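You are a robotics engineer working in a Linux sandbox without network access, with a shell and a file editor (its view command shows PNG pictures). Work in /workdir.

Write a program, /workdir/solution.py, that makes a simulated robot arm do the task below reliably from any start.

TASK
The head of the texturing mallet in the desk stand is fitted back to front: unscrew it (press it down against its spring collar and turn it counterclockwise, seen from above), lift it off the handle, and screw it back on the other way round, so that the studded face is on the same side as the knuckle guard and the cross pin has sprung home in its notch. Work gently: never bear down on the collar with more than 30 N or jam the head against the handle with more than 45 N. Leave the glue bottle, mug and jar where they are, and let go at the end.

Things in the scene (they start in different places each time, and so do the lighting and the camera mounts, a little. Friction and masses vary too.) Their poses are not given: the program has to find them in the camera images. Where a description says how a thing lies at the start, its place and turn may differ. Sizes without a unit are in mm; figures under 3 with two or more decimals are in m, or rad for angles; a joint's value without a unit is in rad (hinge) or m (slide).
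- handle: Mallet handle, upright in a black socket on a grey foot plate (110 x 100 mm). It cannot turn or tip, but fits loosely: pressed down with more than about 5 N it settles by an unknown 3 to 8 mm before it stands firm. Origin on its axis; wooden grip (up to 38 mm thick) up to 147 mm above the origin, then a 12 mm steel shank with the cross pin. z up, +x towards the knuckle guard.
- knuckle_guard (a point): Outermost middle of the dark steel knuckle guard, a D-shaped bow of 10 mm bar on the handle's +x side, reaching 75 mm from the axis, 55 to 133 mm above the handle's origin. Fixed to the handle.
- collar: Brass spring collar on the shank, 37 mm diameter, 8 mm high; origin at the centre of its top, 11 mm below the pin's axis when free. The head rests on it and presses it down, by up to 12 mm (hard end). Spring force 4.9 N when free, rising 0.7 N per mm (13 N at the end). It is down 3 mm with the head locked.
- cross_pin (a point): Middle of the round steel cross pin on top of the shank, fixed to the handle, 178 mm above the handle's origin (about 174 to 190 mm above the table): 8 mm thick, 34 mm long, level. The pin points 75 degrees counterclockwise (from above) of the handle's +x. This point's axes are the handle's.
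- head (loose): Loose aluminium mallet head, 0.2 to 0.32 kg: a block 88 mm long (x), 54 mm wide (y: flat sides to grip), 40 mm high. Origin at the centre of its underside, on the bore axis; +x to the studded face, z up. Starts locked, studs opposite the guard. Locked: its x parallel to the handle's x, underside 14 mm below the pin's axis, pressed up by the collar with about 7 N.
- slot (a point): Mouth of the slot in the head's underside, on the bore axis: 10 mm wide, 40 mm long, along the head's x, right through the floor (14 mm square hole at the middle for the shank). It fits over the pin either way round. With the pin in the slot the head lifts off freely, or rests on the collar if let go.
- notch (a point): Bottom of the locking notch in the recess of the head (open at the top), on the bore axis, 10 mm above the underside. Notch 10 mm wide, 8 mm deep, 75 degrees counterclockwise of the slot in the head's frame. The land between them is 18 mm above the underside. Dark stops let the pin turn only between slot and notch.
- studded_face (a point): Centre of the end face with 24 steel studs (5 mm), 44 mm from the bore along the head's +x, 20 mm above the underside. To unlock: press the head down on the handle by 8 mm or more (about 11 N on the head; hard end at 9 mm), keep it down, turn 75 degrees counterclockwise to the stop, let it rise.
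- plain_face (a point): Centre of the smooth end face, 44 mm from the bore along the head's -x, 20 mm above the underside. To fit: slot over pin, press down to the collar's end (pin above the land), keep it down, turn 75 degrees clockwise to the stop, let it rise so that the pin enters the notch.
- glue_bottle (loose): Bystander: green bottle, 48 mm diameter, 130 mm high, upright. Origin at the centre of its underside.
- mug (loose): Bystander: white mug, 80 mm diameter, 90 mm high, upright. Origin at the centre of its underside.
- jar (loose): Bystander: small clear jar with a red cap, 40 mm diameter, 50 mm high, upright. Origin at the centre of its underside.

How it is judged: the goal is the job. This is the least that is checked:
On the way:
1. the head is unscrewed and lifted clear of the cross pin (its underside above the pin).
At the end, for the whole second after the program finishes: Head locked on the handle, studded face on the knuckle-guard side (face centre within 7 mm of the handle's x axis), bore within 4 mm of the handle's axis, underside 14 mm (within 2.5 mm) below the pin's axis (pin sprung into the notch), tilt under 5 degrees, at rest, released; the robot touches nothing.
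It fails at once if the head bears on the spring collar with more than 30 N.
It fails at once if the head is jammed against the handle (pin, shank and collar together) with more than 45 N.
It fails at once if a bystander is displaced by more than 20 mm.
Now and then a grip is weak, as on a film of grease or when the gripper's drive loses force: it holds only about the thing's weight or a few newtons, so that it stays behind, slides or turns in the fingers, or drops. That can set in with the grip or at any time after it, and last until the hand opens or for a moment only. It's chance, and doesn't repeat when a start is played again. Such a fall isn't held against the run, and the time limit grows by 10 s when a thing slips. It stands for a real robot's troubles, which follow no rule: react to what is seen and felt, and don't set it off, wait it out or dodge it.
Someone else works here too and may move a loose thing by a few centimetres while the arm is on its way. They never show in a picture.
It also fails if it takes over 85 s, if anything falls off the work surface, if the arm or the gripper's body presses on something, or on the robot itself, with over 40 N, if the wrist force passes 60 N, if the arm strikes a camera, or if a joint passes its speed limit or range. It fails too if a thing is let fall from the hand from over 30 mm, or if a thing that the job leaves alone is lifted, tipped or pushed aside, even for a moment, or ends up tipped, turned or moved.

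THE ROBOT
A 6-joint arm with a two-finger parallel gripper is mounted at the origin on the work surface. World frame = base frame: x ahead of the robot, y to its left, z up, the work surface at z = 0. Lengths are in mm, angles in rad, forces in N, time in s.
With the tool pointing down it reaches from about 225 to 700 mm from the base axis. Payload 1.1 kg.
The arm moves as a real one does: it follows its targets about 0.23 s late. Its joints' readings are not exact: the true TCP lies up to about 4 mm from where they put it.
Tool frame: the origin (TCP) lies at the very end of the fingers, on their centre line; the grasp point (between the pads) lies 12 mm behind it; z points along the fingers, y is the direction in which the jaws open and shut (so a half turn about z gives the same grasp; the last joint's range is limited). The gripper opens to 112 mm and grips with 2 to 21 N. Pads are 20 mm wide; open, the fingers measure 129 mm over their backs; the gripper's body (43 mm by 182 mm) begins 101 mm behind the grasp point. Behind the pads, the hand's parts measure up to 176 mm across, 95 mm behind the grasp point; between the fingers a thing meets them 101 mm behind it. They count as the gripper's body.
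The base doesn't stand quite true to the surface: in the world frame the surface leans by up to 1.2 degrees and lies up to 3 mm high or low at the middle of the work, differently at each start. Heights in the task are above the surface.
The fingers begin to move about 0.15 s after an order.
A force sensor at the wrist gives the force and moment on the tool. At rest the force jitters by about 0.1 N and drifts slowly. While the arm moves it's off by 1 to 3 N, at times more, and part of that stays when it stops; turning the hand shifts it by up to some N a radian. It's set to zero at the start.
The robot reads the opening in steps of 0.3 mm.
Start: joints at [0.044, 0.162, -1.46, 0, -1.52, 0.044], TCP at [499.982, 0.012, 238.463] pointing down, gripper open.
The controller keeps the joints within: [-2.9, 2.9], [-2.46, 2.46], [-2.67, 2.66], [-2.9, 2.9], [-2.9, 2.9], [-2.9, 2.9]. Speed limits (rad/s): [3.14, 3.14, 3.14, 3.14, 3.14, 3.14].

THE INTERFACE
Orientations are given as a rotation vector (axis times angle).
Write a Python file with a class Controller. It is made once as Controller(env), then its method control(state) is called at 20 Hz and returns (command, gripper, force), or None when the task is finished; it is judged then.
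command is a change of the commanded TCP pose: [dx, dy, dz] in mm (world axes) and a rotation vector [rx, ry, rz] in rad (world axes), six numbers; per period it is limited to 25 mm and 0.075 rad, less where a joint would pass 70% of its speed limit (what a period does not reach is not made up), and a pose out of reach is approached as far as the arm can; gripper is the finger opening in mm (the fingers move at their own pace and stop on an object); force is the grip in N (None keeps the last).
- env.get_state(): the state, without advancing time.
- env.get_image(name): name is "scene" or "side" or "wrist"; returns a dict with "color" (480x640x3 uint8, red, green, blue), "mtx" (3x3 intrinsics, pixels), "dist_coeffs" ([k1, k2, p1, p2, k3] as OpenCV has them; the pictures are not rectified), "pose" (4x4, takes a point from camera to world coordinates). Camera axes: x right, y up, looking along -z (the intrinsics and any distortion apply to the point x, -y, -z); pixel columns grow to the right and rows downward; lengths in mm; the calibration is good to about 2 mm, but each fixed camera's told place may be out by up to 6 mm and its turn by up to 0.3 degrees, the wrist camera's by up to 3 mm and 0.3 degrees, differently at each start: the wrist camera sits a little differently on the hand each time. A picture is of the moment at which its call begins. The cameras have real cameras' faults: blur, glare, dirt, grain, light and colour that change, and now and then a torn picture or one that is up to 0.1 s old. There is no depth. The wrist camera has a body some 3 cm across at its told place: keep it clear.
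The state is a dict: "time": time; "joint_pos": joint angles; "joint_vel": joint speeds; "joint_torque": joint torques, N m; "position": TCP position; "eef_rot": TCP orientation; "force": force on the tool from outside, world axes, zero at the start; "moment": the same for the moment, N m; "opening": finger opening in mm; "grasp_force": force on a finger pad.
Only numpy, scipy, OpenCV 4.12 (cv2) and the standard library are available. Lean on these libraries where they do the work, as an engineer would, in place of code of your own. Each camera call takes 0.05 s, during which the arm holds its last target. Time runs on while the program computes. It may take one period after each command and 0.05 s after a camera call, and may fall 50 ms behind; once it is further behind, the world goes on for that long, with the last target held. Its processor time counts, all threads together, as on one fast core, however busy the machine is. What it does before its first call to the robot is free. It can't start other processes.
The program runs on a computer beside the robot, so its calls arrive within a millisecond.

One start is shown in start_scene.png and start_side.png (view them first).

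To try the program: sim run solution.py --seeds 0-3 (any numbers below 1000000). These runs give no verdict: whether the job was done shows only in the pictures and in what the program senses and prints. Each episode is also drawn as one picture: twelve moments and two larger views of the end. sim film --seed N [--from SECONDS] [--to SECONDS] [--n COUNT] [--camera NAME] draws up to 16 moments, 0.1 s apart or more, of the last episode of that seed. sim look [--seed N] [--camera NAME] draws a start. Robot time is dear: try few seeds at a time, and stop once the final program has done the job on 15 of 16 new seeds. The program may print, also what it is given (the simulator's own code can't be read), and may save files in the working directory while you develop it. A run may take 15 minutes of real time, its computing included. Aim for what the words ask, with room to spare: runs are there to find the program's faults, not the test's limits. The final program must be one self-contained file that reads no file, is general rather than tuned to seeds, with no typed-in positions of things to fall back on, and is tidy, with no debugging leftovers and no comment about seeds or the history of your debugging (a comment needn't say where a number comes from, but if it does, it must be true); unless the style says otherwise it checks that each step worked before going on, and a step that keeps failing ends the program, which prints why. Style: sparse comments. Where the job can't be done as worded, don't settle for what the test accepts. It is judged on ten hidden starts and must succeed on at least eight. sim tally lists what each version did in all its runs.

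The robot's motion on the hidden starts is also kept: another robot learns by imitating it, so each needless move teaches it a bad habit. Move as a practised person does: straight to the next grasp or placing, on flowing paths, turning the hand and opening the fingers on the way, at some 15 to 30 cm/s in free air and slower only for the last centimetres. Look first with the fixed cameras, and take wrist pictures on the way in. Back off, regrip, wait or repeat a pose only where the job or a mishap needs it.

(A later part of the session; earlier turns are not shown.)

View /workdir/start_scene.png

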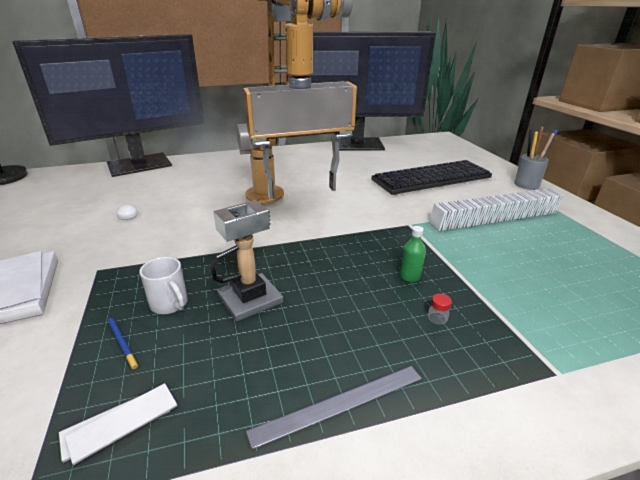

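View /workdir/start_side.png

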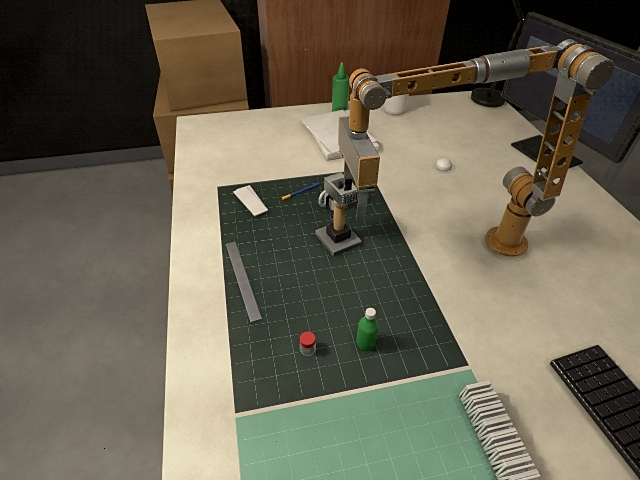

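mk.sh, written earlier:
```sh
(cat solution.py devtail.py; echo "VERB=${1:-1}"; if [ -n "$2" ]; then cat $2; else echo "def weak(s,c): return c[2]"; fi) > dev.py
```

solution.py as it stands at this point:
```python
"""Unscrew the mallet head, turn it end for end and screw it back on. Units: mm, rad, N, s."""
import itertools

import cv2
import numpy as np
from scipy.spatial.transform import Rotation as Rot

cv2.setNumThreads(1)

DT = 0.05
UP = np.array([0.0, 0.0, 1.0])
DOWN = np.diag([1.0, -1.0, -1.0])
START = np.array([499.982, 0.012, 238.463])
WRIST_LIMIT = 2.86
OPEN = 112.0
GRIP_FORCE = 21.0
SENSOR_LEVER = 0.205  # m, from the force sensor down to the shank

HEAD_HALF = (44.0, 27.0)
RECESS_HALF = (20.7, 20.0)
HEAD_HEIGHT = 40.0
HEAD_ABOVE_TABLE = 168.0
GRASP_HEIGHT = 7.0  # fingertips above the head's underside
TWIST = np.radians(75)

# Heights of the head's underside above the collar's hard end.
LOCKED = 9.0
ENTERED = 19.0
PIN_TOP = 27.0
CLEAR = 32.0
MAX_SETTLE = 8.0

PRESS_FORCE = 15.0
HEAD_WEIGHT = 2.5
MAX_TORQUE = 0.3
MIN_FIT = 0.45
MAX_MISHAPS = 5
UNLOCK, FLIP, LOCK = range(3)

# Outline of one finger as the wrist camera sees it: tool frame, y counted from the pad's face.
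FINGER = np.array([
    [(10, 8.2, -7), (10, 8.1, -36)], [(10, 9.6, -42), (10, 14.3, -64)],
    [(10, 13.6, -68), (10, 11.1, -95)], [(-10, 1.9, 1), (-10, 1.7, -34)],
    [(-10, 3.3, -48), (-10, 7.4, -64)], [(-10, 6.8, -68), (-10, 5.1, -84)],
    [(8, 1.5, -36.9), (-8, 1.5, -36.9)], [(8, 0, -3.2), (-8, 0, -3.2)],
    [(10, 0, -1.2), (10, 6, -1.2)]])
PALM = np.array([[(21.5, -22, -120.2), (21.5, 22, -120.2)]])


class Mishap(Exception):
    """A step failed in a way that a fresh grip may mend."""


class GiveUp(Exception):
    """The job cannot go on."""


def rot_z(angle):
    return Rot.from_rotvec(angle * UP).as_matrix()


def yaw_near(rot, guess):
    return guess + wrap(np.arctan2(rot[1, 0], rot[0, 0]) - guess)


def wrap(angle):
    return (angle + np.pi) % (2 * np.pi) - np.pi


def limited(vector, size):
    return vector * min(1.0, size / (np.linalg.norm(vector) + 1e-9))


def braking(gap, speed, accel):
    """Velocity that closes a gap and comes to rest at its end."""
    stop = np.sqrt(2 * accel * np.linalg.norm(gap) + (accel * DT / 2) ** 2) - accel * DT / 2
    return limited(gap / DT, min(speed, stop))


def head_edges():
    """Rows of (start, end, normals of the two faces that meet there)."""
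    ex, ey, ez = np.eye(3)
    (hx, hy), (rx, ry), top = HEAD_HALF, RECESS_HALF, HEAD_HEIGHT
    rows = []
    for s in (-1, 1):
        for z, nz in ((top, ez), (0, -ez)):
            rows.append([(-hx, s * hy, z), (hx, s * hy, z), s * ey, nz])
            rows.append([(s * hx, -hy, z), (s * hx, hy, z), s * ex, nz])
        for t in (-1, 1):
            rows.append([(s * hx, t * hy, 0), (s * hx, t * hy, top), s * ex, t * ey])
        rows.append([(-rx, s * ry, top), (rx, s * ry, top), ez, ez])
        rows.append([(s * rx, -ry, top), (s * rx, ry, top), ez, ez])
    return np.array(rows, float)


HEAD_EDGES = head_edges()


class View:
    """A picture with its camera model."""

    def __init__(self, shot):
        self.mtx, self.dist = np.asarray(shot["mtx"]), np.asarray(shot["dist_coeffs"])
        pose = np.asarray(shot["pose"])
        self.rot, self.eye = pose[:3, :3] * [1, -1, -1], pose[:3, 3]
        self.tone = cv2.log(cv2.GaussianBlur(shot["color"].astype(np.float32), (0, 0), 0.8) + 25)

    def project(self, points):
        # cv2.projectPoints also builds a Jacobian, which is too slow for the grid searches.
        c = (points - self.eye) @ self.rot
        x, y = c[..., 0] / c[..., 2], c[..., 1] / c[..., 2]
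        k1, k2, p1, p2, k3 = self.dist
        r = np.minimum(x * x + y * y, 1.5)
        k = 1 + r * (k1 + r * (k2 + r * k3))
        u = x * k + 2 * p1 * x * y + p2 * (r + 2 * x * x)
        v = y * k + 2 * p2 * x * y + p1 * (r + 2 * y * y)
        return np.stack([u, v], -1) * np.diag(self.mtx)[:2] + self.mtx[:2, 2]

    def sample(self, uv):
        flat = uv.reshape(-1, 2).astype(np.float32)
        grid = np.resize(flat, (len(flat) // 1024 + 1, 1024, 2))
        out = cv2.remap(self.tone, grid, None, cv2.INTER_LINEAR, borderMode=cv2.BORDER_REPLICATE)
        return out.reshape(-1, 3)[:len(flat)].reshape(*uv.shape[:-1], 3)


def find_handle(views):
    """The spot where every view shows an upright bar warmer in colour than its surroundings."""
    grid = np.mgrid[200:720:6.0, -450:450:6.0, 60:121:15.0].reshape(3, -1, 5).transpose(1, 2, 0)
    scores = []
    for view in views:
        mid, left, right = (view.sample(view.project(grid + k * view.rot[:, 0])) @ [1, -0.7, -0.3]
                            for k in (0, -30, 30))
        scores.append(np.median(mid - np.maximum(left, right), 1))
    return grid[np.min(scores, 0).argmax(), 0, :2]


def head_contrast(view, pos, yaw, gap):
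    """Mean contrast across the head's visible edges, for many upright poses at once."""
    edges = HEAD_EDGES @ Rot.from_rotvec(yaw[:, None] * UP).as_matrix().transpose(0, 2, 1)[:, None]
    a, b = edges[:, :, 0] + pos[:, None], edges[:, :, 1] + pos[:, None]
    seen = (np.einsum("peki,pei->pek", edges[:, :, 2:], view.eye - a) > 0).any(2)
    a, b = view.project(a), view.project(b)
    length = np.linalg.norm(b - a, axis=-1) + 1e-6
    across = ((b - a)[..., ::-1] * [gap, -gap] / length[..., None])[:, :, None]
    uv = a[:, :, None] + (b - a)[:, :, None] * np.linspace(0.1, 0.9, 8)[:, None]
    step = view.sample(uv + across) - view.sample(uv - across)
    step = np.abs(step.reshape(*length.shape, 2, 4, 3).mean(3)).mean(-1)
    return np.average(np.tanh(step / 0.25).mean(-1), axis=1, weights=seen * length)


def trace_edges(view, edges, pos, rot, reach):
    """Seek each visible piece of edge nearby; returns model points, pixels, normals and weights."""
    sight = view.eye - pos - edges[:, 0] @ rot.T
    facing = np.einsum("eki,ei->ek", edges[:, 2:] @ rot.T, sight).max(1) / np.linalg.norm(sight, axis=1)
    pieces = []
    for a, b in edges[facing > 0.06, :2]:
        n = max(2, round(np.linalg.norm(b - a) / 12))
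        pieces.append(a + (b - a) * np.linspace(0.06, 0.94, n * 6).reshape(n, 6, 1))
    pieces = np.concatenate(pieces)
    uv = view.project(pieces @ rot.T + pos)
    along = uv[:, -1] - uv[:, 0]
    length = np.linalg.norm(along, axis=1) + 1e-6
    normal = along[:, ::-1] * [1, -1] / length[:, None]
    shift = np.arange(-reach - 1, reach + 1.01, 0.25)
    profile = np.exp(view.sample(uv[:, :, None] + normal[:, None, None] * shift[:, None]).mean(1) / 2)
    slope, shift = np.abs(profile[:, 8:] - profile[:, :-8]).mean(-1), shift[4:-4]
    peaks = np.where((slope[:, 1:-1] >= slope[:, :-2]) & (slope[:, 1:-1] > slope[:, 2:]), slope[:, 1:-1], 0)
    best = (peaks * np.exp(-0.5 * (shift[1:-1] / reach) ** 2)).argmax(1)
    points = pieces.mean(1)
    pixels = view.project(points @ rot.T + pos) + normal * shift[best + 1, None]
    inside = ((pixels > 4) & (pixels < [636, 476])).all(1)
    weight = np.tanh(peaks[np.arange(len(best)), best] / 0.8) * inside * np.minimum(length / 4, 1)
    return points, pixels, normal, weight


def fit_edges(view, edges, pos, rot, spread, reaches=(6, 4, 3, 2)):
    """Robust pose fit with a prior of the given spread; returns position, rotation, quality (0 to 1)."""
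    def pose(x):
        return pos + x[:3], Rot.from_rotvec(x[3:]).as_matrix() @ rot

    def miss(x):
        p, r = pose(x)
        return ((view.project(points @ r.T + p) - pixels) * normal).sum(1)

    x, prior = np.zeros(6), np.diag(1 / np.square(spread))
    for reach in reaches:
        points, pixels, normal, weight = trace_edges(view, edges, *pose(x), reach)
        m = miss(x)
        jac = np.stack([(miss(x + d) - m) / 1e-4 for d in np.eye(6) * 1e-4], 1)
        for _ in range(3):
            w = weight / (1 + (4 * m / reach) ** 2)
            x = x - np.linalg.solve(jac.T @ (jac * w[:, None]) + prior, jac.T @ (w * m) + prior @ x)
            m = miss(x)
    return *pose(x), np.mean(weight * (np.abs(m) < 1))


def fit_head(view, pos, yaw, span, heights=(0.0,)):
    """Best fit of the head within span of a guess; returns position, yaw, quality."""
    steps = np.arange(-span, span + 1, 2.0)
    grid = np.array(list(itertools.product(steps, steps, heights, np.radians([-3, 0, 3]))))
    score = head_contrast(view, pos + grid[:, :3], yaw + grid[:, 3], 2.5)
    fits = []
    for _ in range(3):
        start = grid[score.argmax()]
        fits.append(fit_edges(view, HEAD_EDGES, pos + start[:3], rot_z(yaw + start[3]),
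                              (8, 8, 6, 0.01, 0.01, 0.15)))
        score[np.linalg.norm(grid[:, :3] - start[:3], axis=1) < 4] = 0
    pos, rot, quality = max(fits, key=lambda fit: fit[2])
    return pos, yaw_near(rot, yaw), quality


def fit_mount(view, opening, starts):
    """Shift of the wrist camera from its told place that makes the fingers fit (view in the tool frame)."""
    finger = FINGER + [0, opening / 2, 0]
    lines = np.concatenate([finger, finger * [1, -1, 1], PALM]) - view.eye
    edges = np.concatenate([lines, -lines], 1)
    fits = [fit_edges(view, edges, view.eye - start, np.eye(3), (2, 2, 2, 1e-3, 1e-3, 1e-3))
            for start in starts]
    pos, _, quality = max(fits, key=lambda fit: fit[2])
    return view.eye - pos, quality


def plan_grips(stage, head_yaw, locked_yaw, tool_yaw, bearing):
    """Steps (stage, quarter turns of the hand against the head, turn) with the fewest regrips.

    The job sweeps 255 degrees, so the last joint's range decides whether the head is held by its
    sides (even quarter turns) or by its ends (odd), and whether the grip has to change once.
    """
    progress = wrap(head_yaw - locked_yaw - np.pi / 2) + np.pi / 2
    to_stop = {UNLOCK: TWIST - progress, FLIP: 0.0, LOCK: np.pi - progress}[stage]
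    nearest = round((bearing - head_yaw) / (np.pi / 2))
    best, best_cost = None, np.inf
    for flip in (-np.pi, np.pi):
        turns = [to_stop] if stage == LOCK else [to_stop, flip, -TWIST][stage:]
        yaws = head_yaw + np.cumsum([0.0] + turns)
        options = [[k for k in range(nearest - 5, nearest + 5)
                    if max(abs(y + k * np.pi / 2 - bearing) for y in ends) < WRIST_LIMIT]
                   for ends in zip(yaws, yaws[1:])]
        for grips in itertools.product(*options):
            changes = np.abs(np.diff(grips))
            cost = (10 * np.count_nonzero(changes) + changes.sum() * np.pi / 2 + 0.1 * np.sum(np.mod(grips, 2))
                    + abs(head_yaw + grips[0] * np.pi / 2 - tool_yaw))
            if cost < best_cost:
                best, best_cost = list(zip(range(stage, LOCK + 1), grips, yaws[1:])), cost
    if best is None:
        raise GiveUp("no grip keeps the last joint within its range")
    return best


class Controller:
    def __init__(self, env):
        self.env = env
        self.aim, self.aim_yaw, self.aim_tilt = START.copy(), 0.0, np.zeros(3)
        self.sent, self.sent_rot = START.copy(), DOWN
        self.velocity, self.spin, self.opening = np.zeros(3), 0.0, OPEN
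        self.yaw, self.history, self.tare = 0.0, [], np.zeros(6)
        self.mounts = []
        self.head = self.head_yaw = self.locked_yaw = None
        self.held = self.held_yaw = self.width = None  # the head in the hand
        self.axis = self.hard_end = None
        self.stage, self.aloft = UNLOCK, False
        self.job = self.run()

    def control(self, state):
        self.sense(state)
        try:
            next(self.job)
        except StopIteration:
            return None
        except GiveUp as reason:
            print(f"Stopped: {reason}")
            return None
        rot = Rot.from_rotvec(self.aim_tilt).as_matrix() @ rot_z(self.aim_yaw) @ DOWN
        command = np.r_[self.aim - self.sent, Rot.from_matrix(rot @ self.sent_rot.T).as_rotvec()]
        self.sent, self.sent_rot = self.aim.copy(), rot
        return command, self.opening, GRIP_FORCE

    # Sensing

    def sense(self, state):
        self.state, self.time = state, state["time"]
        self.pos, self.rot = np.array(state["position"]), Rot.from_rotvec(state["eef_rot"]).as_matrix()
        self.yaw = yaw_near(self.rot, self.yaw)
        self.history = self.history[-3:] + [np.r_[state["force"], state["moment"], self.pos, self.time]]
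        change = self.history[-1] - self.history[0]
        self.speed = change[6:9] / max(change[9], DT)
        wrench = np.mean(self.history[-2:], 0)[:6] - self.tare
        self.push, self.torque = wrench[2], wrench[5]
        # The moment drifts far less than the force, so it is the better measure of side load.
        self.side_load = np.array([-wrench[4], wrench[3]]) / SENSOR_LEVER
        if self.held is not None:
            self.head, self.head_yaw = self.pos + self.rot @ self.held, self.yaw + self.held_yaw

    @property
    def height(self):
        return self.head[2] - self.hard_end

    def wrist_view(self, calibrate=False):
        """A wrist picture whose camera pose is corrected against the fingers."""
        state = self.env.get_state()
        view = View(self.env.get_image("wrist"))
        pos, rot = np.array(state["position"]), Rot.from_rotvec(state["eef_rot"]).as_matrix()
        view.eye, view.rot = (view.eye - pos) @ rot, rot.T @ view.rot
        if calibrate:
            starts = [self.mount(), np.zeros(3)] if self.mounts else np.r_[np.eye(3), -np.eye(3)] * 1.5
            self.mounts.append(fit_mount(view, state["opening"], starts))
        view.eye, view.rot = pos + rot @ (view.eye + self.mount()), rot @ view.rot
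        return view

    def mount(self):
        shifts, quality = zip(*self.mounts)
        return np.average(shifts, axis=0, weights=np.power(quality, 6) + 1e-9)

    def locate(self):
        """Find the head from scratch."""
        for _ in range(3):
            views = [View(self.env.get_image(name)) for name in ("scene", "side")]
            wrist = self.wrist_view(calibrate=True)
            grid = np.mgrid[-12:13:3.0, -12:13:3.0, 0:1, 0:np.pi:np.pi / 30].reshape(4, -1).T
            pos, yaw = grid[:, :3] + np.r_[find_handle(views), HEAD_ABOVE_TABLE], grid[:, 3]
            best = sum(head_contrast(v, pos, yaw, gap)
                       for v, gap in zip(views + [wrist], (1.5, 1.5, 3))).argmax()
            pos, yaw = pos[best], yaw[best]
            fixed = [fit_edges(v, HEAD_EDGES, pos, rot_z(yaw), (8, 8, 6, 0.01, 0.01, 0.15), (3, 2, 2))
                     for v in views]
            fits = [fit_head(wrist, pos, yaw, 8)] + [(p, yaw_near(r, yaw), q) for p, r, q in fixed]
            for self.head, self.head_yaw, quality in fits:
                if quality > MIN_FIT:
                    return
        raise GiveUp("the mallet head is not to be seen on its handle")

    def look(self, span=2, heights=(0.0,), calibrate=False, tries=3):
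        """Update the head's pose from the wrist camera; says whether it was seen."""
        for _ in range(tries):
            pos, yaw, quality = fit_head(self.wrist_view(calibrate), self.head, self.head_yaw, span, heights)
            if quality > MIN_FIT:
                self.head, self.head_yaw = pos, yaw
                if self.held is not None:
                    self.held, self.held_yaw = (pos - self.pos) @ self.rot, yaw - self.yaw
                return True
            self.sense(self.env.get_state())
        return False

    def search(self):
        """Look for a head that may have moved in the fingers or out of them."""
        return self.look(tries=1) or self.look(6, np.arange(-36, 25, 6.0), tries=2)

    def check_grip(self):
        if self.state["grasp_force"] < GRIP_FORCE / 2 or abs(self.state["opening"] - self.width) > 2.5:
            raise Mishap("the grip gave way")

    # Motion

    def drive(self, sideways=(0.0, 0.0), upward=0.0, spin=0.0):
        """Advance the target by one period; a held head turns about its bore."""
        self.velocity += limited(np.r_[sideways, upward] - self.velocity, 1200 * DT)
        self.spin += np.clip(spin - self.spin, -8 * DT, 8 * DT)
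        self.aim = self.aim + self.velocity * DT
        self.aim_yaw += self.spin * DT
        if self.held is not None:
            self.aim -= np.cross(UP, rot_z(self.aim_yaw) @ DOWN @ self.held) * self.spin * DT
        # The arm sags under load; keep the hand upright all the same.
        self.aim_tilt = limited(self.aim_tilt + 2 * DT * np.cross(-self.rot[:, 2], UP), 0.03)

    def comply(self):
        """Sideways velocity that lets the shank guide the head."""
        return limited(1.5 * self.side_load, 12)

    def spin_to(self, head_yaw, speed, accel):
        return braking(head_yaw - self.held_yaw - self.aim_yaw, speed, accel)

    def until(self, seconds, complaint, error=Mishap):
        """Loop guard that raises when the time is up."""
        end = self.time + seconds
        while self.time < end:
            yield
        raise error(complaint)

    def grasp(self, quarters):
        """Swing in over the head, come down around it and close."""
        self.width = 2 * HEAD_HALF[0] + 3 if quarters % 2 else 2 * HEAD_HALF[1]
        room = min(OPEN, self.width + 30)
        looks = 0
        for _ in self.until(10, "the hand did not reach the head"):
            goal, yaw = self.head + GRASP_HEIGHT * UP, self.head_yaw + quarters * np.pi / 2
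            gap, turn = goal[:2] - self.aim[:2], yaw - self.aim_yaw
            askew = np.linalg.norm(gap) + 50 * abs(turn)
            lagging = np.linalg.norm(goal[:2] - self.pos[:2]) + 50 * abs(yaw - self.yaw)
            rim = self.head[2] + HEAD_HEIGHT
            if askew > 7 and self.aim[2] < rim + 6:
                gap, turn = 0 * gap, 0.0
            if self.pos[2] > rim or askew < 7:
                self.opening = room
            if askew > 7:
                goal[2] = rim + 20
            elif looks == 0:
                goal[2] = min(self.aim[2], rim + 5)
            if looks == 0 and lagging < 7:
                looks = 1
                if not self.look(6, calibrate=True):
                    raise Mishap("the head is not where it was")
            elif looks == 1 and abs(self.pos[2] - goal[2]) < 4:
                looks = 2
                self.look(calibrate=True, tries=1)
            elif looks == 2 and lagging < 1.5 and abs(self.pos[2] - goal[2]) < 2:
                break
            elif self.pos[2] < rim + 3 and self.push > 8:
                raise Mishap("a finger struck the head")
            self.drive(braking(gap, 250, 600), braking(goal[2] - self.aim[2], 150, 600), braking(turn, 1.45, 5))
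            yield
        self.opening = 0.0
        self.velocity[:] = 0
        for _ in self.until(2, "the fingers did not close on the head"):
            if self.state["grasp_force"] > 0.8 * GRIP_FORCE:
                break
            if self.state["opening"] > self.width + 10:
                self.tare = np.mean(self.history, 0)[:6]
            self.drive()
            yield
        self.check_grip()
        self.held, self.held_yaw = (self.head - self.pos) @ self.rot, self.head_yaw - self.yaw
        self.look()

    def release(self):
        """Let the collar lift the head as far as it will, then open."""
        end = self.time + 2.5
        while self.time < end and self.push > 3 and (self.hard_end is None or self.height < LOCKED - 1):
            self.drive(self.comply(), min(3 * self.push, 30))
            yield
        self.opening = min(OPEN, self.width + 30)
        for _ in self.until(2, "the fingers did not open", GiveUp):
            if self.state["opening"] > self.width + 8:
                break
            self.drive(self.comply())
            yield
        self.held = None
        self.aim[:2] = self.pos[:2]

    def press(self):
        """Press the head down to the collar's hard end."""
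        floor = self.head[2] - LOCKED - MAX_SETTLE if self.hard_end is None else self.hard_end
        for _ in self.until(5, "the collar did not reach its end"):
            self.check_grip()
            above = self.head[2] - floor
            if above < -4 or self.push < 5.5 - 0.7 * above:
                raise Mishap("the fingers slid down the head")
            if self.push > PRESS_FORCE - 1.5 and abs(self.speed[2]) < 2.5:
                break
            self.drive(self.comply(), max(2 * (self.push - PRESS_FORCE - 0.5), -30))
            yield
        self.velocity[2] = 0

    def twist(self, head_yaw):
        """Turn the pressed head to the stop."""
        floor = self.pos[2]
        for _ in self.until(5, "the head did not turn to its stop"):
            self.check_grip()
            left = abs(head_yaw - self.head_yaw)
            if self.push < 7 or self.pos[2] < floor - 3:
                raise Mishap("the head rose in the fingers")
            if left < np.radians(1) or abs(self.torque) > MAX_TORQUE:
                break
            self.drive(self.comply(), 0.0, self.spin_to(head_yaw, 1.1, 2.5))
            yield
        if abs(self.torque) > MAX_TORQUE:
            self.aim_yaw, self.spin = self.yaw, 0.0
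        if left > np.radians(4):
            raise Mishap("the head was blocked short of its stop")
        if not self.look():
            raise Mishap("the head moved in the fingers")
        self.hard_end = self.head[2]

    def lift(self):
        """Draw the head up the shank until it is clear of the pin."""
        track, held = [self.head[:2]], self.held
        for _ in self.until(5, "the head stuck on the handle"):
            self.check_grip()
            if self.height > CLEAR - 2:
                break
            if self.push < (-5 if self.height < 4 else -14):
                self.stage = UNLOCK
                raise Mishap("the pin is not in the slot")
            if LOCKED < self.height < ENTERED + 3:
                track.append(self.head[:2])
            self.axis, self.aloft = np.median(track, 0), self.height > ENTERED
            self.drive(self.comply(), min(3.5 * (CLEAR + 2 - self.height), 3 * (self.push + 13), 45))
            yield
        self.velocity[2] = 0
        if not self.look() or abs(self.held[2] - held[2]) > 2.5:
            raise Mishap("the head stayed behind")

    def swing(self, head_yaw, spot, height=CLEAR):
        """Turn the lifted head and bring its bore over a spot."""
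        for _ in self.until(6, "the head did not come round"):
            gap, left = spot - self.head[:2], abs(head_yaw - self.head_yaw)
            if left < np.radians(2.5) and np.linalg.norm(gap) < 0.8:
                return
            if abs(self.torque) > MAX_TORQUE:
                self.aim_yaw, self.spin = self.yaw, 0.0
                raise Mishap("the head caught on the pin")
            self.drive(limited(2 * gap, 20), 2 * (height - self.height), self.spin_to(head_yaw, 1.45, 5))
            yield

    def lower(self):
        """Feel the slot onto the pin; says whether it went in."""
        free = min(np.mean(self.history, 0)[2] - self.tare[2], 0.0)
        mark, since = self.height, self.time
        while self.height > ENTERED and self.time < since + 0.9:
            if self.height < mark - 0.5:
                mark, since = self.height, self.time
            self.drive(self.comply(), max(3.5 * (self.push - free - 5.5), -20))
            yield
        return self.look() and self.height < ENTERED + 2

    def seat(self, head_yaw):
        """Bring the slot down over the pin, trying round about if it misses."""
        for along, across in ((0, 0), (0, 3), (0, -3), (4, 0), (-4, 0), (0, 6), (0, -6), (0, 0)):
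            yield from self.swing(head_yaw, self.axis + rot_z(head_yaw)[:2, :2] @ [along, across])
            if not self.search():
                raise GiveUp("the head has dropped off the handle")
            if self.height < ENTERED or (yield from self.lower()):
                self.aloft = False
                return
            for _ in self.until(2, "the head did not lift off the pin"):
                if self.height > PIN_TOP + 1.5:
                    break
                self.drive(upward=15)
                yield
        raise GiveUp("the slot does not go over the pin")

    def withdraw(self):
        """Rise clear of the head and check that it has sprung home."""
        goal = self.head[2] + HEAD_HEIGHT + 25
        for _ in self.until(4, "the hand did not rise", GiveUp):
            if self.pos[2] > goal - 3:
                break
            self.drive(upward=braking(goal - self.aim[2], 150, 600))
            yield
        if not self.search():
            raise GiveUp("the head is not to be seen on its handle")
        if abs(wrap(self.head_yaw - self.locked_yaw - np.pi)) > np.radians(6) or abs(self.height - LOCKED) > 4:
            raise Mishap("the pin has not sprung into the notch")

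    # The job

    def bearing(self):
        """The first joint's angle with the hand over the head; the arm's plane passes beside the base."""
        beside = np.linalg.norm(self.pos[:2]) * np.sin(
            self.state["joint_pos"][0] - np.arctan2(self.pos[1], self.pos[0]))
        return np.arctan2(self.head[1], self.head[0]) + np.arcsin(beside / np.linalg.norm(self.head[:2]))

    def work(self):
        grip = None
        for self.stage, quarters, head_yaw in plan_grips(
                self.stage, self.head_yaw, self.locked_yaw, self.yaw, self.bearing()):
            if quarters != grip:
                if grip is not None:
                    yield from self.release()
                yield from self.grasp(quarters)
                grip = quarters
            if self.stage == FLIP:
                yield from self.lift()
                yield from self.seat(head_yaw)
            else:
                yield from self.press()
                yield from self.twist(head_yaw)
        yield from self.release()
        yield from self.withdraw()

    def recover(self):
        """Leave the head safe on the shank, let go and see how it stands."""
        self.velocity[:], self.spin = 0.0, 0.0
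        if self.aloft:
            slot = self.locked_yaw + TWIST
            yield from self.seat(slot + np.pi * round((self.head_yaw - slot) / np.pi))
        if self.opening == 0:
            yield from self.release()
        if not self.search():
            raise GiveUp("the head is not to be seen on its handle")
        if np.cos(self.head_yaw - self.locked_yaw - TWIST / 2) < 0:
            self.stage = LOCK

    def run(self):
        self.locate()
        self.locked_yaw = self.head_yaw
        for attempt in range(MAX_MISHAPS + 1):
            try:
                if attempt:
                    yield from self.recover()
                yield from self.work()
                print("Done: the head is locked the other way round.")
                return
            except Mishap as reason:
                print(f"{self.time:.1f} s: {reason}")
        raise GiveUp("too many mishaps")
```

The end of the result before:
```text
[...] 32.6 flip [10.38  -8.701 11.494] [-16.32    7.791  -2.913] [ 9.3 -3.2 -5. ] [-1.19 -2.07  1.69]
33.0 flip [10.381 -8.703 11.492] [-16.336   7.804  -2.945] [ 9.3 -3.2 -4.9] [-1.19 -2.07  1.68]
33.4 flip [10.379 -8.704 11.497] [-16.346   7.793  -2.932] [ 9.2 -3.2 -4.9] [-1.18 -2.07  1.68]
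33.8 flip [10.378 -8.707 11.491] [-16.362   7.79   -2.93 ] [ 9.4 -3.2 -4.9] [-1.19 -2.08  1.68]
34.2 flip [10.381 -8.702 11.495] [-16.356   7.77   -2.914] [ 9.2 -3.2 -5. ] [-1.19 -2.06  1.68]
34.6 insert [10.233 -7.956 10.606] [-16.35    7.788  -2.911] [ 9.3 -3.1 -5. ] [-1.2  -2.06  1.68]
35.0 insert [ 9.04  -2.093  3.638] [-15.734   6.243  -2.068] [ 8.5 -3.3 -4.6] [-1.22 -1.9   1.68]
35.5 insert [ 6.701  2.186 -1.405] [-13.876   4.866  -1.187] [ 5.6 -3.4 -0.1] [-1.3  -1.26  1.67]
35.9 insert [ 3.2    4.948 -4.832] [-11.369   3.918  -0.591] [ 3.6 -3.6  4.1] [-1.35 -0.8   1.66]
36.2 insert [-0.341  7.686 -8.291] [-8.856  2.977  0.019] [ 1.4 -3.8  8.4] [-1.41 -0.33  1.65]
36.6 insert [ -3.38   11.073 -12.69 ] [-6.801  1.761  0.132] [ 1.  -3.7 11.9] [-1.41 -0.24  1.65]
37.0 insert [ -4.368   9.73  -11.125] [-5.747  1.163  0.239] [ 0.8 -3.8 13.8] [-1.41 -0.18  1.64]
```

```bash
cd /workdir; python3 - <<'E'
s=open('solution.py').read()
def rep(a,b):
    global s
    assert s.count(a)==1,a
    s=s.replace(a,b)
rep('''SENSOR_LEVER = 0.205  # m, from the force sensor down to the shank
''','''SENSOR_LEVER = 0.205  # m, from the force sensor down to the shank
SAG_REACH, SAG_TILT = 0.36, 0.0013  # the hand gives outwards by this much for each N that pushes it up
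''')
rep("self.aim, self.aim_yaw, self.aim_tilt = START.copy(), 0.0, np.zeros(3)","self.aim, self.aim_yaw, self.load = START.copy(), 0.0, 0.0")
rep('''        rot = Rot.from_rotvec(self.aim_tilt).as_matrix() @ rot_z(self.aim_yaw) @ DOWN
        command = np.r_[self.aim - self.sent, Rot.from_matrix(rot @ self.sent_rot.T).as_rotvec()]
        self.sent, self.sent_rot = self.aim.copy(), rot
''','''        outward = np.r_[self.aim[:2], 0] / np.linalg.norm(self.aim[:2])
        pos = self.aim - SAG_REACH * self.load * outward
        tilt = Rot.from_rotvec(SAG_TILT * self.load * np.cross(UP, outward))
        rot = tilt.as_matrix() @ rot_z(self.aim_yaw) @ DOWN
        command = np.r_[pos - self.sent, Rot.from_matrix(rot @ self.sent_rot.T).as_rotvec()]
        self.sent, self.sent_rot = pos, rot
''')
rep('''        # The arm sags under load; keep the hand upright all the same.
        self.aim_tilt = limited(self.aim_tilt + 2 * DT * np.cross(-self.rot[:, 2], UP), 0.03)
''','''        # The arm lags, so its sag is offset for the load that is about to come.
        if self.held is None:
            load = 0.0
        elif self.aloft:
            load = -HEAD_WEIGHT
        else:
            load = np.clip(self.push - 0.15 * self.velocity[2], -HEAD_WEIGHT, PRESS_FORCE + 2)
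        self.load += 0.5 * (load - self.load)
''')
rep("        self.aim[:2] = self.pos[:2]\n","")
rep('''            if self.height > CLEAR - 2:
                break''','''            if self.height > PIN_TOP + 2:
                break''')
rep('''            self.drive(self.comply(), min(3.5 * (CLEAR + 2 - self.height), 3 * (self.push + 13), 45))
            yield
        self.velocity[2] = 0
''','''            rise = max(braking(CLEAR + 2 - self.height + self.pos[2] - self.aim[2], 45, 300), 4)
            self.drive(self.comply(), min(rise, 3 * (self.push + 14)))
            yield
''')
rep("def swing(self, head_yaw, spot, height=CLEAR):","def swing(self, head_yaw, spot):")
rep("2 * (height - self.height), self.spin_to","max(2 * (CLEAR - 2 - self.height), 0), self.spin_to")
rep('''                goal[2] = rim + 20
''','''                goal[2] = max(rim + 15, min(self.aim[2], rim + 30))
''')
open('solution.py','w').write(s)
s=open('devtail.py').read()
rep("            return None\n","""            T=[l for l in L if l['tag']=='twist']
            if T and len({round(l['opening']/20) for l in T})==1:
                Rs=[Rot.from_rotvec(l['eef_rot']).as_matrix() for l in T]
                A=np.vstack([np.c_[np.eye(2),-R[:2,:2]] for R in Rs]);b=np.concatenate([l['position'][:2] for l in T])
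                x=np.linalg.lstsq(A,b,rcond=None)[0];h=np.mean([(l['head']-l['position'])@R for l,R in zip(T,Rs)],0)
                print('true axis',x[:2],'used',s.axis,'e true',x[2:],'held',h,'err',h[:2]-x[2:])
            return None
""")
open('devtail.py','w').write(s)
E
sh mk.sh; sim run dev.py --seeds 2-5
```

```text
seed 2: ran (19.22 s, 0.22 s of it while the program computed)
  peaks (forces smoothed over 0.04 s; joint_speed as a share of its limit): {'wrist_N': 17.01, 'joint_speed': 0.47}
  printed:
       1.72 look grasp    q=0.77 [503.4   6.5 170.8] -0.4 held None 
       2.42 look grasp    q=0.64 [503.6   6.5 171.4] -0.3 held None 
       2.97 look grasp    q=0.65 [503.8   6.2 170.9] -0.7 held [-0.3  0.3  7.1] 
       6.17 look twist    q=0.65 [504.7   6.2 159.5] 74.7 held [2.  0.3 3.5] 
       7.42 look lift     q=0.61 [508.4  11.9 190.1] 75.8 held [2.  0.1 3.5] h=30.6
      10.02 look search   q=0.71 [500.5   8.3 194.8] -102.4 held [-1.  -0.3  5.4] h=35.3
      11.02 look lower    q=0.72 [500.1   7.8 178.1] -104.5 held [-1.  -0.3  5.1] h=18.5
    11.4 s: the fingers slid down the head
      11.62 look search   q=0.58 [500.    7.4 169.8] -103.4 held None h=10.3
      11.62 look grasp    q=0.63 [500.3   7.3 170.1] -103.3 held None h=10.6
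      12.17 look grasp    q=0.66 [500.3   7.2 170.2] -103.2 held None h=10.7
      12.82 look grasp    q=0.63 [500.3   7.2 170.1] -103.3 held [-0.1 -0.1  7. ] h=10.6
      15.87 look twist    q=0.55 [501.8   7.1 158.3] -179.6 held [0.4 0.7 6.7] h=-1.2
      17.87 look search   q=0.58 [502.1   7.4 165.7] -179.5 held None h=7.4
    Done: the head is locked the other way round.
    e1799224371733354862.pkl grasp 3.0s F[-2,1] S0.2 T0.01|press 1.4s F[0,13] S2.2 T0.01|twist 1.8s F[14,17] S1.7 T0.04|lift 1.3s F[-3,16] S2.4 T0.04|swing 2.6s F[-4,-2] S0.5 T0.02|lower 1.0s F[-3,-2] S0.1 T0.01|press 0.4s F[-3,-3] S0.1 T0.01|release 0.3s F[-3,2] S1.3 T0.03|grasp 1.2s F[-1,1] S0.1 T0.02|press 1.2s F[-0,13] S0.5 T0.01|twist 1.8s F[14,18] S1.7 T0.06|release 1.3s F[-1,17] S5.4 T0.05|withdraw 0.7s F[-1,1] S1.9 T0.02|end 0.1s F[0,0] S0.0 T0.01
    mounts [([1.4, 0.6, -0.6], 0.62), ([1.7, 0.9, -0.9], 0.55), ([1.7, 0.6, -0.9], 0.62), ([1.7, 0.5, -0.9], 0.54), ([1.6, 0.5, -0.7], 0.68)]
    seated offset (along,across) [-3.1 -0.8] width 54.01599999999999 j6 [-2.81, 1.65]
    true axis [503.3   6.6] used [503.5   7.3] e true [ 2.1 -0.4] held [-0.2  0.1  7. ] err [-2.3  0.5]
seed 3: ran (16.22 s, 0.17 s of it while the program computed)
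  peaks (forces smoothed over 0.04 s; joint_speed as a share of its limit): {'wrist_N': 16.83, 'joint_speed': 0.56}
  printed:
       0.97 look grasp    q=0.73 [479.   15.6 165.6] -0.3 held None 
       1.67 look grasp    q=0.66 [479.6  15.2 166.9] -0.5 held None 
       2.12 look grasp    q=0.74 [480.2  15.8 170.2] -0.2 held [1.8 1.7 2.5] 
       5.17 look twist    q=0.72 [481.6  16.1 156.7] 74.2 held [1.8 1.6 2.8] 
       6.42 look lift     q=0.65 [481.2  17.3 186.7] 74.8 held [1.6 1.5 2.9] h=30.0
       9.02 look search   q=0.68 [479.2  17.5 186.1] -103.1 held [ 1.  1. 10.] h=29.4
       9.82 look lower    q=0.72 [479.3  16.3 174.2] -105.4 held [ 0.8  1.9 10.5] h=17.5
      12.92 look twist    q=0.76 [480.   17.4 156.8] -178.8 held [1.3 2.  9.6] h=0.1
      14.87 look search   q=0.70 [479.1  16.8 163.8] -181.1 held None h=7.0
    Done: the head is locked the other way round.
    e1799224368288485688.pkl grasp 2.1s F[-1,1] S0.3 T0.02|press 1.4s F[0,13] S2.7 T0.04|twist 1.7s F[14,17] S2.6 T0.04|lift 1.3s F[-3,16] S1.5 T0.08|swing 2.6s F[-4,-2] S0.2 T0.01|lower 0.8s F[-3,-2] S0.1 T0.01|press 1.3s F[-2,13] S0.9 T0.01|twist 1.7s F[14,17] S1.2 T0.05|release 1.2s F[-1,17] S3.8 T0.03|withdraw 0.7s F[-0,0] S0.2 T0.01|end 0.1s F[0,0] S0.0 T0.01
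    mounts [([-0.8, 0.8, 1.0], 0.43), ([-0.6, 1.0, 0.8], 0.59), ([-0.6, 0.9, 0.8], 0.56)]
    seated offset (along,across) [-1.2 -0. ] width 90.88 j6 [-1.81, 2.65]
    true axis [480.6  15.9] used [479.4  16.6] e true [1.8 0.8] held [1.3 1.8 6.6] err [-0.5  1. ]
seed 4: ran (21.35 s, 0.2 s of it while the program computed)
  peaks (forces smoothed over 0.04 s; joint_speed as a share of its limit): {'wrist_N': 16.54, 'joint_speed': 0.47}
  printed:
       1.70 look grasp    q=0.66 [594.3 110.  175. ] 0.5 held None 
       2.40 look grasp    q=0.67 [595.1 110.6 178. ] 0.1 held None 
       3.50 look grasp    q=0.68 [594.9 112.8 178.5] -0.0 held [ 2.1 -0.3  6.4] 
       6.70 look twist    q=0.70 [593.  113.1 162.6] 74.9 held [ 1.9 -0.3  7.2] 
       8.05 look lift     q=0.65 [588.8 117.  191.9] 74.4 held [ 1.4 -0.4  8.1] h=29.3
      10.65 look search   q=0.64 [591.8 112.5 202. ] -102.4 held [1.8 0.1 4.9] h=39.4
      12.55 look lower    q=0.68 [588.6 114.5 190.1] -103.7 held [0.4 0.1 6.3] h=27.5
      13.60 look search   q=0.61 [592.  115.2 198. ] -105.0 held [0.2 0.2 6.7] h=35.5
      14.80 look lower    q=0.64 [592.1 113.7 181.2] -105.0 held [ 0.2 -0.1  6.8] h=18.6
      18.05 look twist    q=0.67 [593.4 111.7 164.6] -179.2 held [0.7 0.6 5.6] h=2.0
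      20.00 look search   q=0.74 [594.3 112.  172.7] -180.4 held None h=8.0
    Done: the head is locked the other way round.
    e1799224372947840891.pkl grasp 3.5s F[-2,1] S0.2 T0.02|press 1.5s F[-0,13] S1.5 T0.01|twist 1.7s F[14,17] S2.3 T0.05|lift 1.3s F[-4,16] S3.4 T0.05|swing 2.6s F[-4,-2] S0.4 T0.02|lower 1.9s F[-3,6] S1.8 T0.03|seat 0.5s F[-2,3] S1.2 T0.02|swing 0.6s F[-3,-2] S0.4 T0.02|lower 1.2s F[-3,0] S4.0 T0.02|press 1.6s F[-2,13] S4.3 T0.03|twist 1.7s F[14,15] S1.2 T0.02|release 1.1s F[3,14] S4.9 T0.03|withdraw 0.8s F[-1,2] S1.8 T0.03|end 0.1s F[-0,-0] S0.3 T0.03
    mounts [([-1.3, 0.7, -2.4], 0.79), ([-1.1, 0.8, -2.8], 0.64), ([-1.1, 0.8, -2.8], 0.69)]
    seated offset (along,across) [0.3 0.7] width 54.01599999999999 j6 [-2.63, 1.82]
    true axis [594.  112.7] used [591.5 113. ] e true [ 1.  -0.9] held [ 1.1 -0.2  6.6] err [0.2 0.6]
seed 5: ran (17.26 s, 0.21 s of it while the program computed)
  peaks (forces smoothed over 0.04 s; joint_speed as a share of its limit): {'wrist_N': 17.06, 'joint_speed': 0.59}
  printed:
       1.56 look grasp    q=0.70 [511.  146.2 170.1] -0.6 held None 
       2.21 look grasp    q=0.63 [511.1 146.1 171. ] -0.6 held None 
       2.76 look grasp    q=0.67 [511.3 146.  170.8] -0.6 held [ 0.2 -0.1  6.5] 
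       5.81 look twist    q=0.76 [514.5 145.5 159.7] 74.7 held [0.3 0.1 4.6] 
       7.06 look lift     q=0.72 [514.8 150.8 189.2] 75.5 held [0.3 0.1 4.7] h=29.4
       9.66 look search   q=0.62 [511.6 146.2 196.5] 253.8 held [0.2 0.2 4.9] h=36.8
      10.76 look lower    q=0.62 [513.8 145.4 178.2] 255.1 held [0.2 0.3 4.7] h=18.4
      13.86 look twist    q=0.69 [510.5 147.5 157.5] 180.9 held [ 0.6 -0.2  6.6] h=-2.3
      15.91 look search   q=0.65 [509.7 146.8 164.9] 179.4 held None h=7.4
    Done: the head is locked the other way round.
    e1799224367403652550.pkl grasp 2.8s F[-1,2] S0.7 T0.05|press 1.3s F[-0,13] S1.4 T0.02|twist 1.7s F[14,16] S1.6 T0.05|lift 1.3s F[-4,16] S2.2 T0.03|swing 2.6s F[-4,-2] S0.5 T0.07|lower 1.1s F[-3,-1] S3.1 T0.03|press 1.4s F[-3,13] S2.6 T0.06|twist 1.7s F[14,17] S1.4 T0.09|release 1.3s F[-1,17] S3.4 T0.10|withdraw 0.7s F[-2,-0] S0.8 T0.06|end 0.1s F[-0,-0] S0.5 T0.06
    mounts [([-2.8, 0.1, -0.5], 0.68), ([-2.8, 0.3, -1.3], 0.71), ([-2.7, 0.2, -1.5], 0.73)]
    seated offset (along,across) [ 0.8 -1. ] width 54.01599999999999 j6 [-2.77, 1.69]
    true axis [512.1 145.8] used [512.1 146.6] e true [-0.8  0.1] held [0.2 0.1 5.6] err [ 1.1 -0. ]
seed 2 drawn, picture: /workdir/pics/film_18_2.png
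seed 3 drawn, picture: /workdir/pics/film_18_3.png
seed 4 drawn, picture: /workdir/pics/film_18_4.png
seed 5 drawn, picture: /workdir/pics/film_18_5.png
4 run
```

```bash
cd /workdir; cat > fits.py <<'E'
import pickle,sys
from solution import *
rows=[]
for f in sys.argv[1].split(','):
    L,I,K=pickle.load(open('log/'+f,'rb'));W=[i for i in I if i[0]=='wrist'];row=[]
    for j in eval(sys.argv[2]):
        v=View(W[j][1]);v.eye,v.rot,_,_,(p,y,q)=K[j]
        c=v.project(p+[0,0,30]).astype(int)-95;f=2.5
        im=cv2.resize(W[j][1]['color'][c[1]:c[1]+190,c[0]:c[0]+190,::-1],None,fx=f,fy=f,interpolation=cv2.INTER_CUBIC)
        pts,px,n,w=trace_edges(v,HEAD_EDGES,p,rot_z(y),2)
        for u in v.project(pts@rot_z(y).T+p): cv2.circle(im,tuple((((u-c+.5)*f-.5)*16).astype(int)),20,(0,0,255),-1,cv2.LINE_AA,4)
        cv2.putText(im,f"{W[j][2]['time']:.1f} q{q:.2f}",(5,20),0,.6,(0,255,255),2)
        row.append(im)
    rows.append(np.hstack(row))
cv2.imwrite('z.png',np.vstack(rows))
E
python3 fits.py e1799224371733354862.pkl,e1799224368288485688.pkl,e1799224372947840891.pkl,e1799224367403652550.pkl "[3,4,5,6]"
```

View /workdir/z.png

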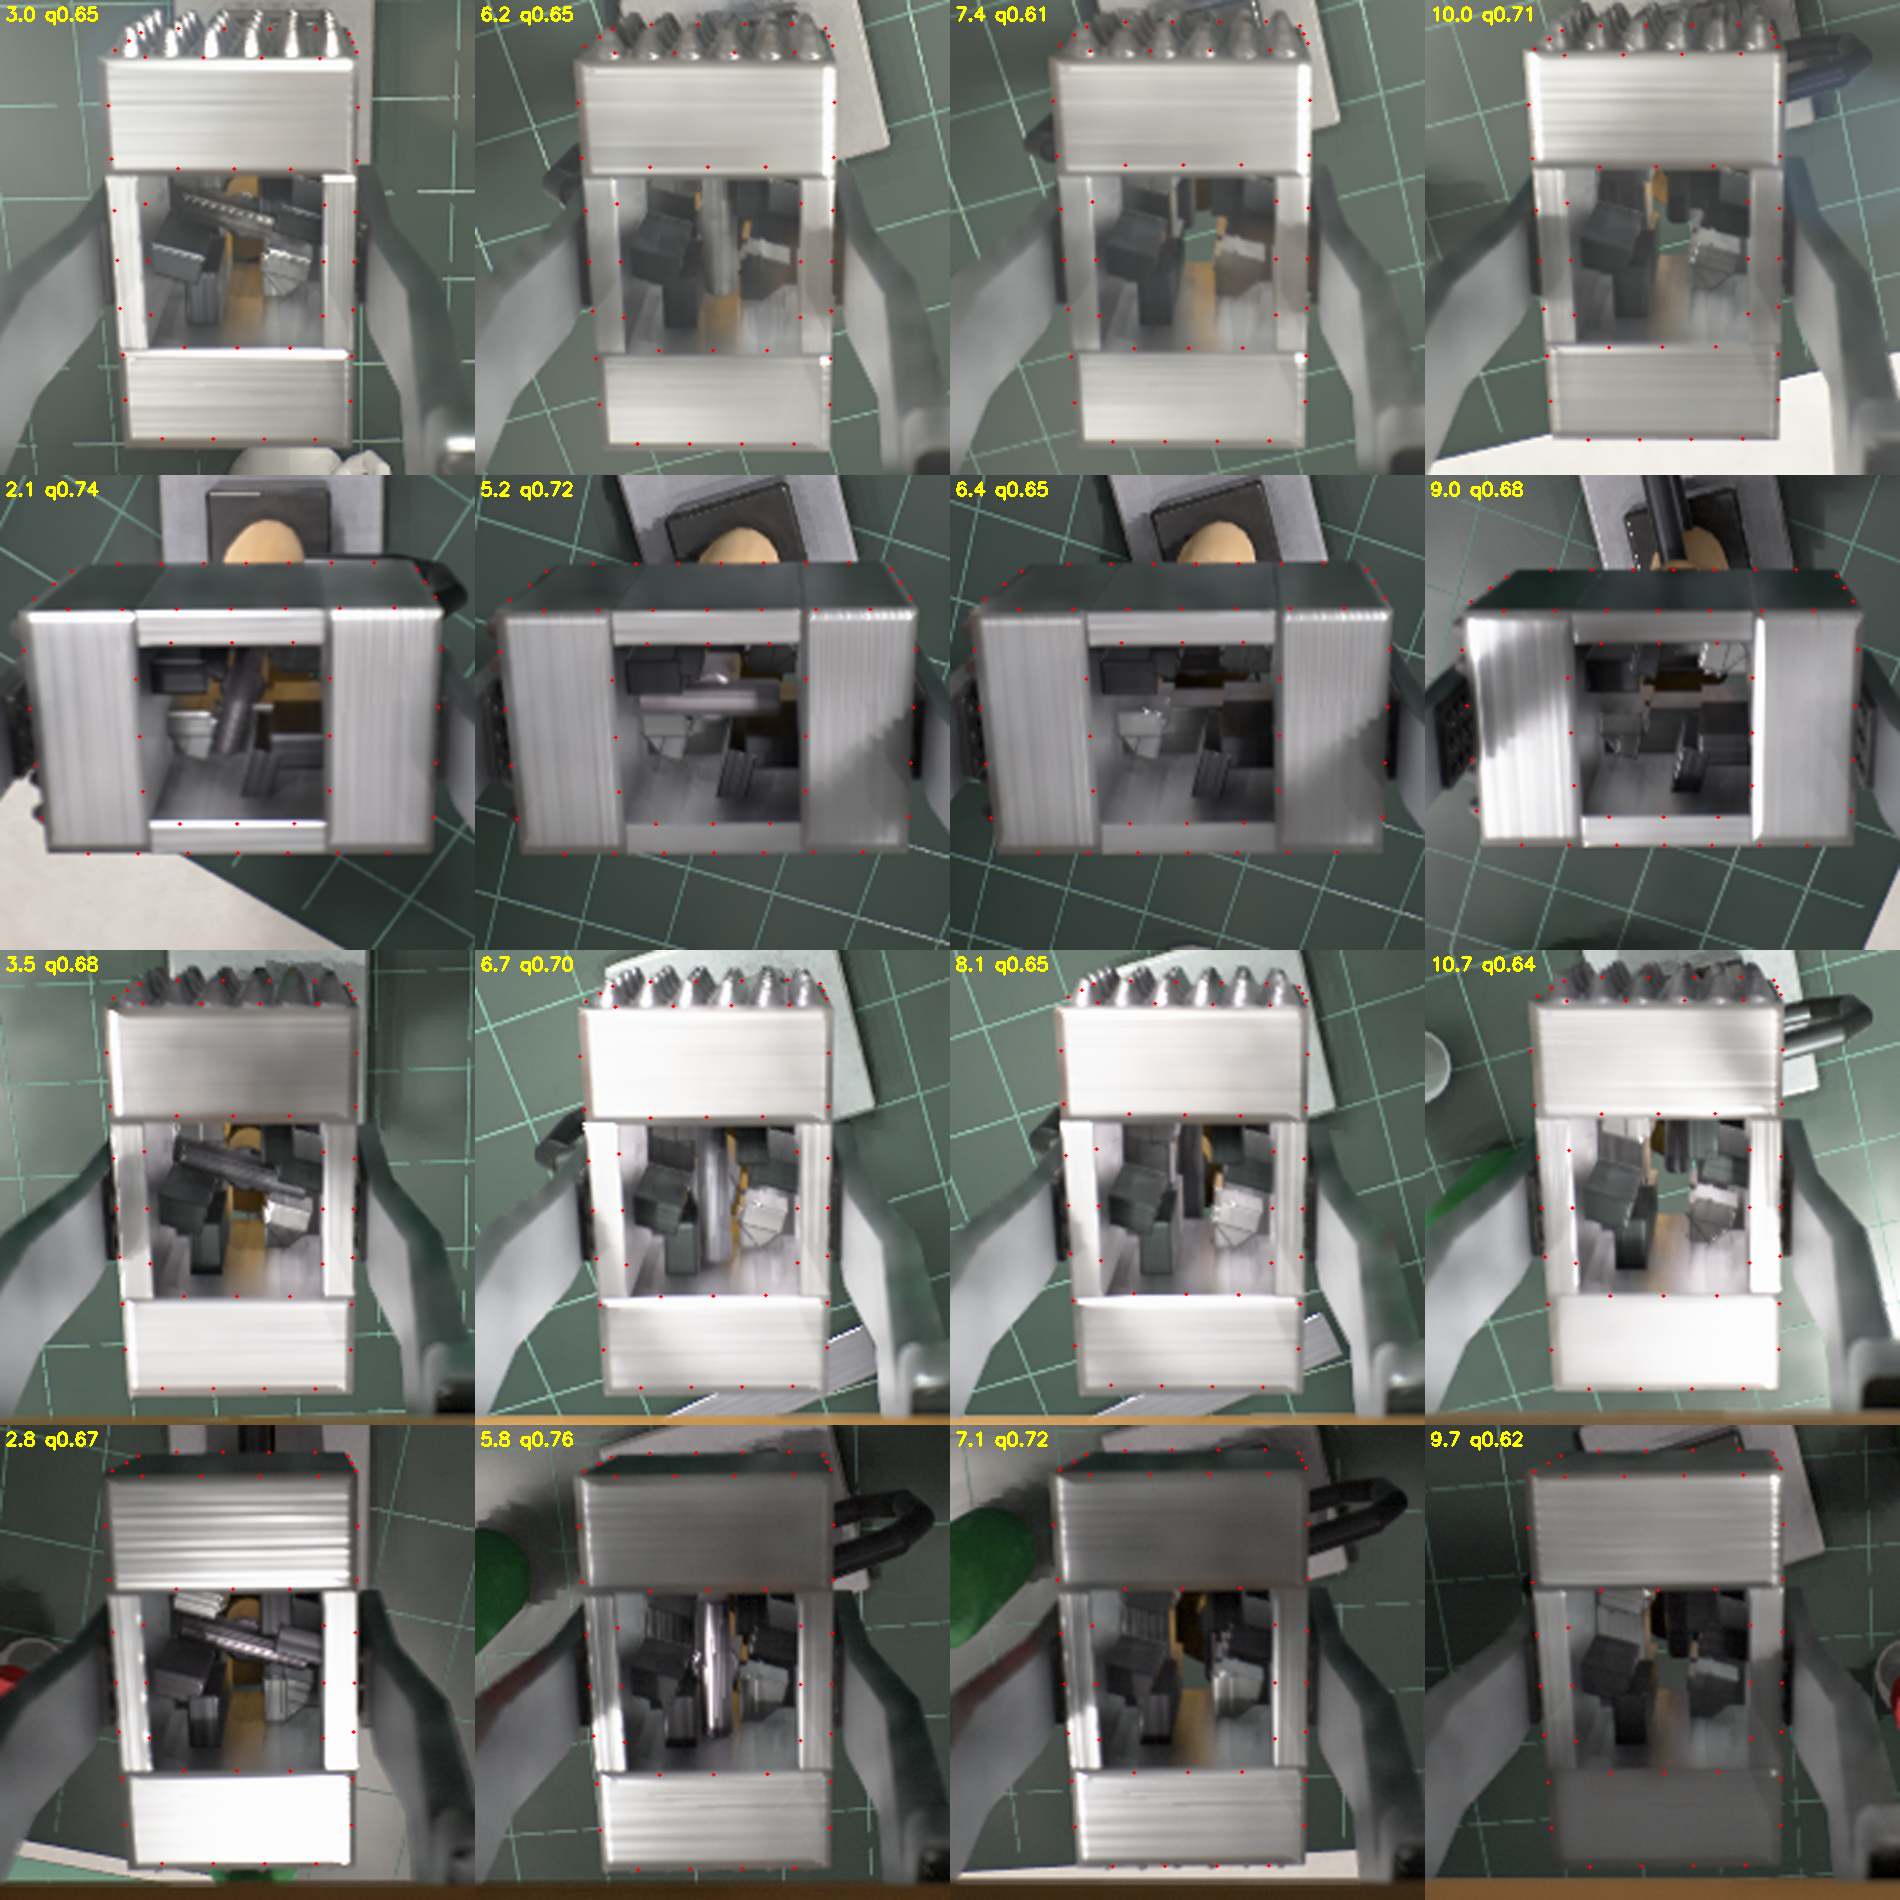

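```bash
cd /workdir; cat > t5.py <<'E'
import pickle,glob,sys,time
from solution import *
np.set_printoptions(precision=1,suppress=True,linewidth=200)
def lines(b1,b2,rx=20,ry=20):
    ex,ey,ez=np.eye(3);rows=[]
    for s in (-1,1):
        for i in (0,1):
            z=40-b1*(1-i);d=b1*i
            rows.append([(s*(44-d),-25,z),(s*(44-d),25,z),ez,ez])
            rows.append([(s*(rx+d),-20,z),(s*(rx+d),20,z),ez,ez])
            for t in (-1,1):
                rows.append([(t*21,s*(27-d),z),(t*43,s*(27-d),z),ez,ez])
            z=40-b2*(1-i);d=b2*i
            rows.append([(-20,s*(27-d),z),(20,s*(27-d),z),ez,ez])
            rows.append([(-20,s*(ry+d),z),(20,s*(ry+d),z),ez,ez])
        rows.append([(-43,s*27,b1),(43,s*27,b1),s*ey,s*ey])
    return np.array(rows,float)
def sharpen(view,edges,pos,yaw,sat=1.5,hw=3):
    rot=rot_z(yaw)
    sight = view.eye - pos - edges[:, 0] @ rot.T
    facing = np.einsum("eki,ei->ek", edges[:, 2:] @ rot.T, sight).max(1) / np.linalg.norm(sight, axis=1)
    pieces=[]
    for a,b in edges[facing>.06,:2]:
        n=max(2,round(np.linalg.norm(b-a)/12));pieces.append(a+(b-a)*np.linspace(.03,.97,n*8).reshape(n,8,1))
    P=np.concatenate(pieces)@rot.T;uv=view.project(P+pos);al=uv[:,-1]-uv[:,0];nm=al[:,::-1]*[1,-1]/np.linalg.norm(al,axis=1)[:,None]
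    sh=np.arange(-8,8.01,.125)
    pr=np.exp(view.sample(uv[:,:,None]+nm[:,None,None]*sh[:,None]).mean(1)/2)
    sl=np.tanh(np.abs(pr[:,2*hw:]-pr[:,:-2*hw]).mean(-1)*(8/hw)/sat);m=sl.shape[1]//2
    c=P.mean(1);ray=pos+[0,0,40]-view.eye;B=np.array([[1,0,0],[0,1,0],ray/ray[2]])
    u0=view.project(c+pos)
    J=np.array([((view.project(c+pos+d*.1)-u0)*nm).sum(1)*10 for d in list(B)+[np.cross(UP,c)/50]])
    x=np.zeros(4)
    for st,n in (([.5,.5,1,.6],(3,3,5,2)),([.2,.2,.3,.2],(2,2,3,2))):
        g=x+np.stack(np.meshgrid(*[np.arange(-k,k+1)*s for s,k in zip(st,n)]),-1).reshape(-1,4)
        S=sl[np.arange(len(c)),np.clip(np.rint(g@J*8).astype(int)+m,0,2*m)].mean(1);x=g[S.argmax()]
    return pos+x[:3]@B,yaw+x[3]/50,S.max()
R=[]
for f in sorted(glob.glob('log/e*'))[1:]:
    L,I,K=pickle.load(open(f,'rb'));W=[i for i in I if i[0]=='wrist'];r=[]
    for w,k in zip(W,K):
        v=View(w[1]);v.eye,v.rot=k[:2];r.append((v,k[4],w[2],w[1]))
    R.append(r)
def ev(b1,b2,sat=1.5,hw=3,pr=False,rx=20,ry=20):
    E=lines(b1,b2,rx,ry);sc=[];dv=[]
    for r in R:
        H=[]
        for v,(p,y,q),st,sh in r:
            p2,y2,s=sharpen(v,E,p,y,sat,hw);sc.append(s)
            T=Rot.from_rotvec(st['eef_rot']).as_matrix()
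            if pr: print(f"{st['time']:.1f} {st['grasp_force']:.0f}",(p-st['position'])@T,(p2-st['position'])@T,p2,round(np.degrees(y2-y),1),round(s,2))
            if st['grasp_force']>5:H.append((p2-st['position'])@T)
        if pr:print()
        dv+=list(np.abs(np.diff(H,axis=0)))
    dv=np.array(dv);return np.mean(sc).round(4),np.minimum(dv,3).mean(0).round(2).tolist()
if __name__=='__main__':
  for b1 in (0.5,1,1.5,2,2.5):
    for b2 in (.5,1,1.5): print(b1,b2,ev(b1,b2))
E
python3 t5.py
```

```text
0.5 0.5 (np.float32(0.7684), [0.56, 0.28, 0.95])
0.5 1 (np.float32(0.7264), [0.54, 0.34, 1.32])
0.5 1.5 (np.float32(0.6886), [0.43, 0.38, 1.04])
1 0.5 (np.float32(0.7598), [0.51, 0.31, 1.09])
1 1 (np.float32(0.7176), [0.41, 0.35, 1.07])
1 1.5 (np.float32(0.6784), [0.5, 0.41, 1.17])
1.5 0.5 (np.float32(0.7384), [0.54, 0.37, 0.92])
1.5 1 (np.float32(0.7016), [0.64, 0.33, 1.41])
1.5 1.5 (np.float32(0.6635), [0.7, 0.33, 1.41])
2 0.5 (np.float32(0.7086), [0.6, 0.25, 0.99])
2 1 (np.float32(0.6768), [0.66, 0.31, 1.42])
2 1.5 (np.float32(0.6417), [0.76, 0.43, 1.39])
2.5 0.5 (np.float32(0.6746), [0.62, 0.36, 1.03])
2.5 1 (np.float32(0.6418), [0.8, 0.28, 1.3])
2.5 1.5 (np.float32(0.6096), [1.02, 0.54, 1.5])
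```

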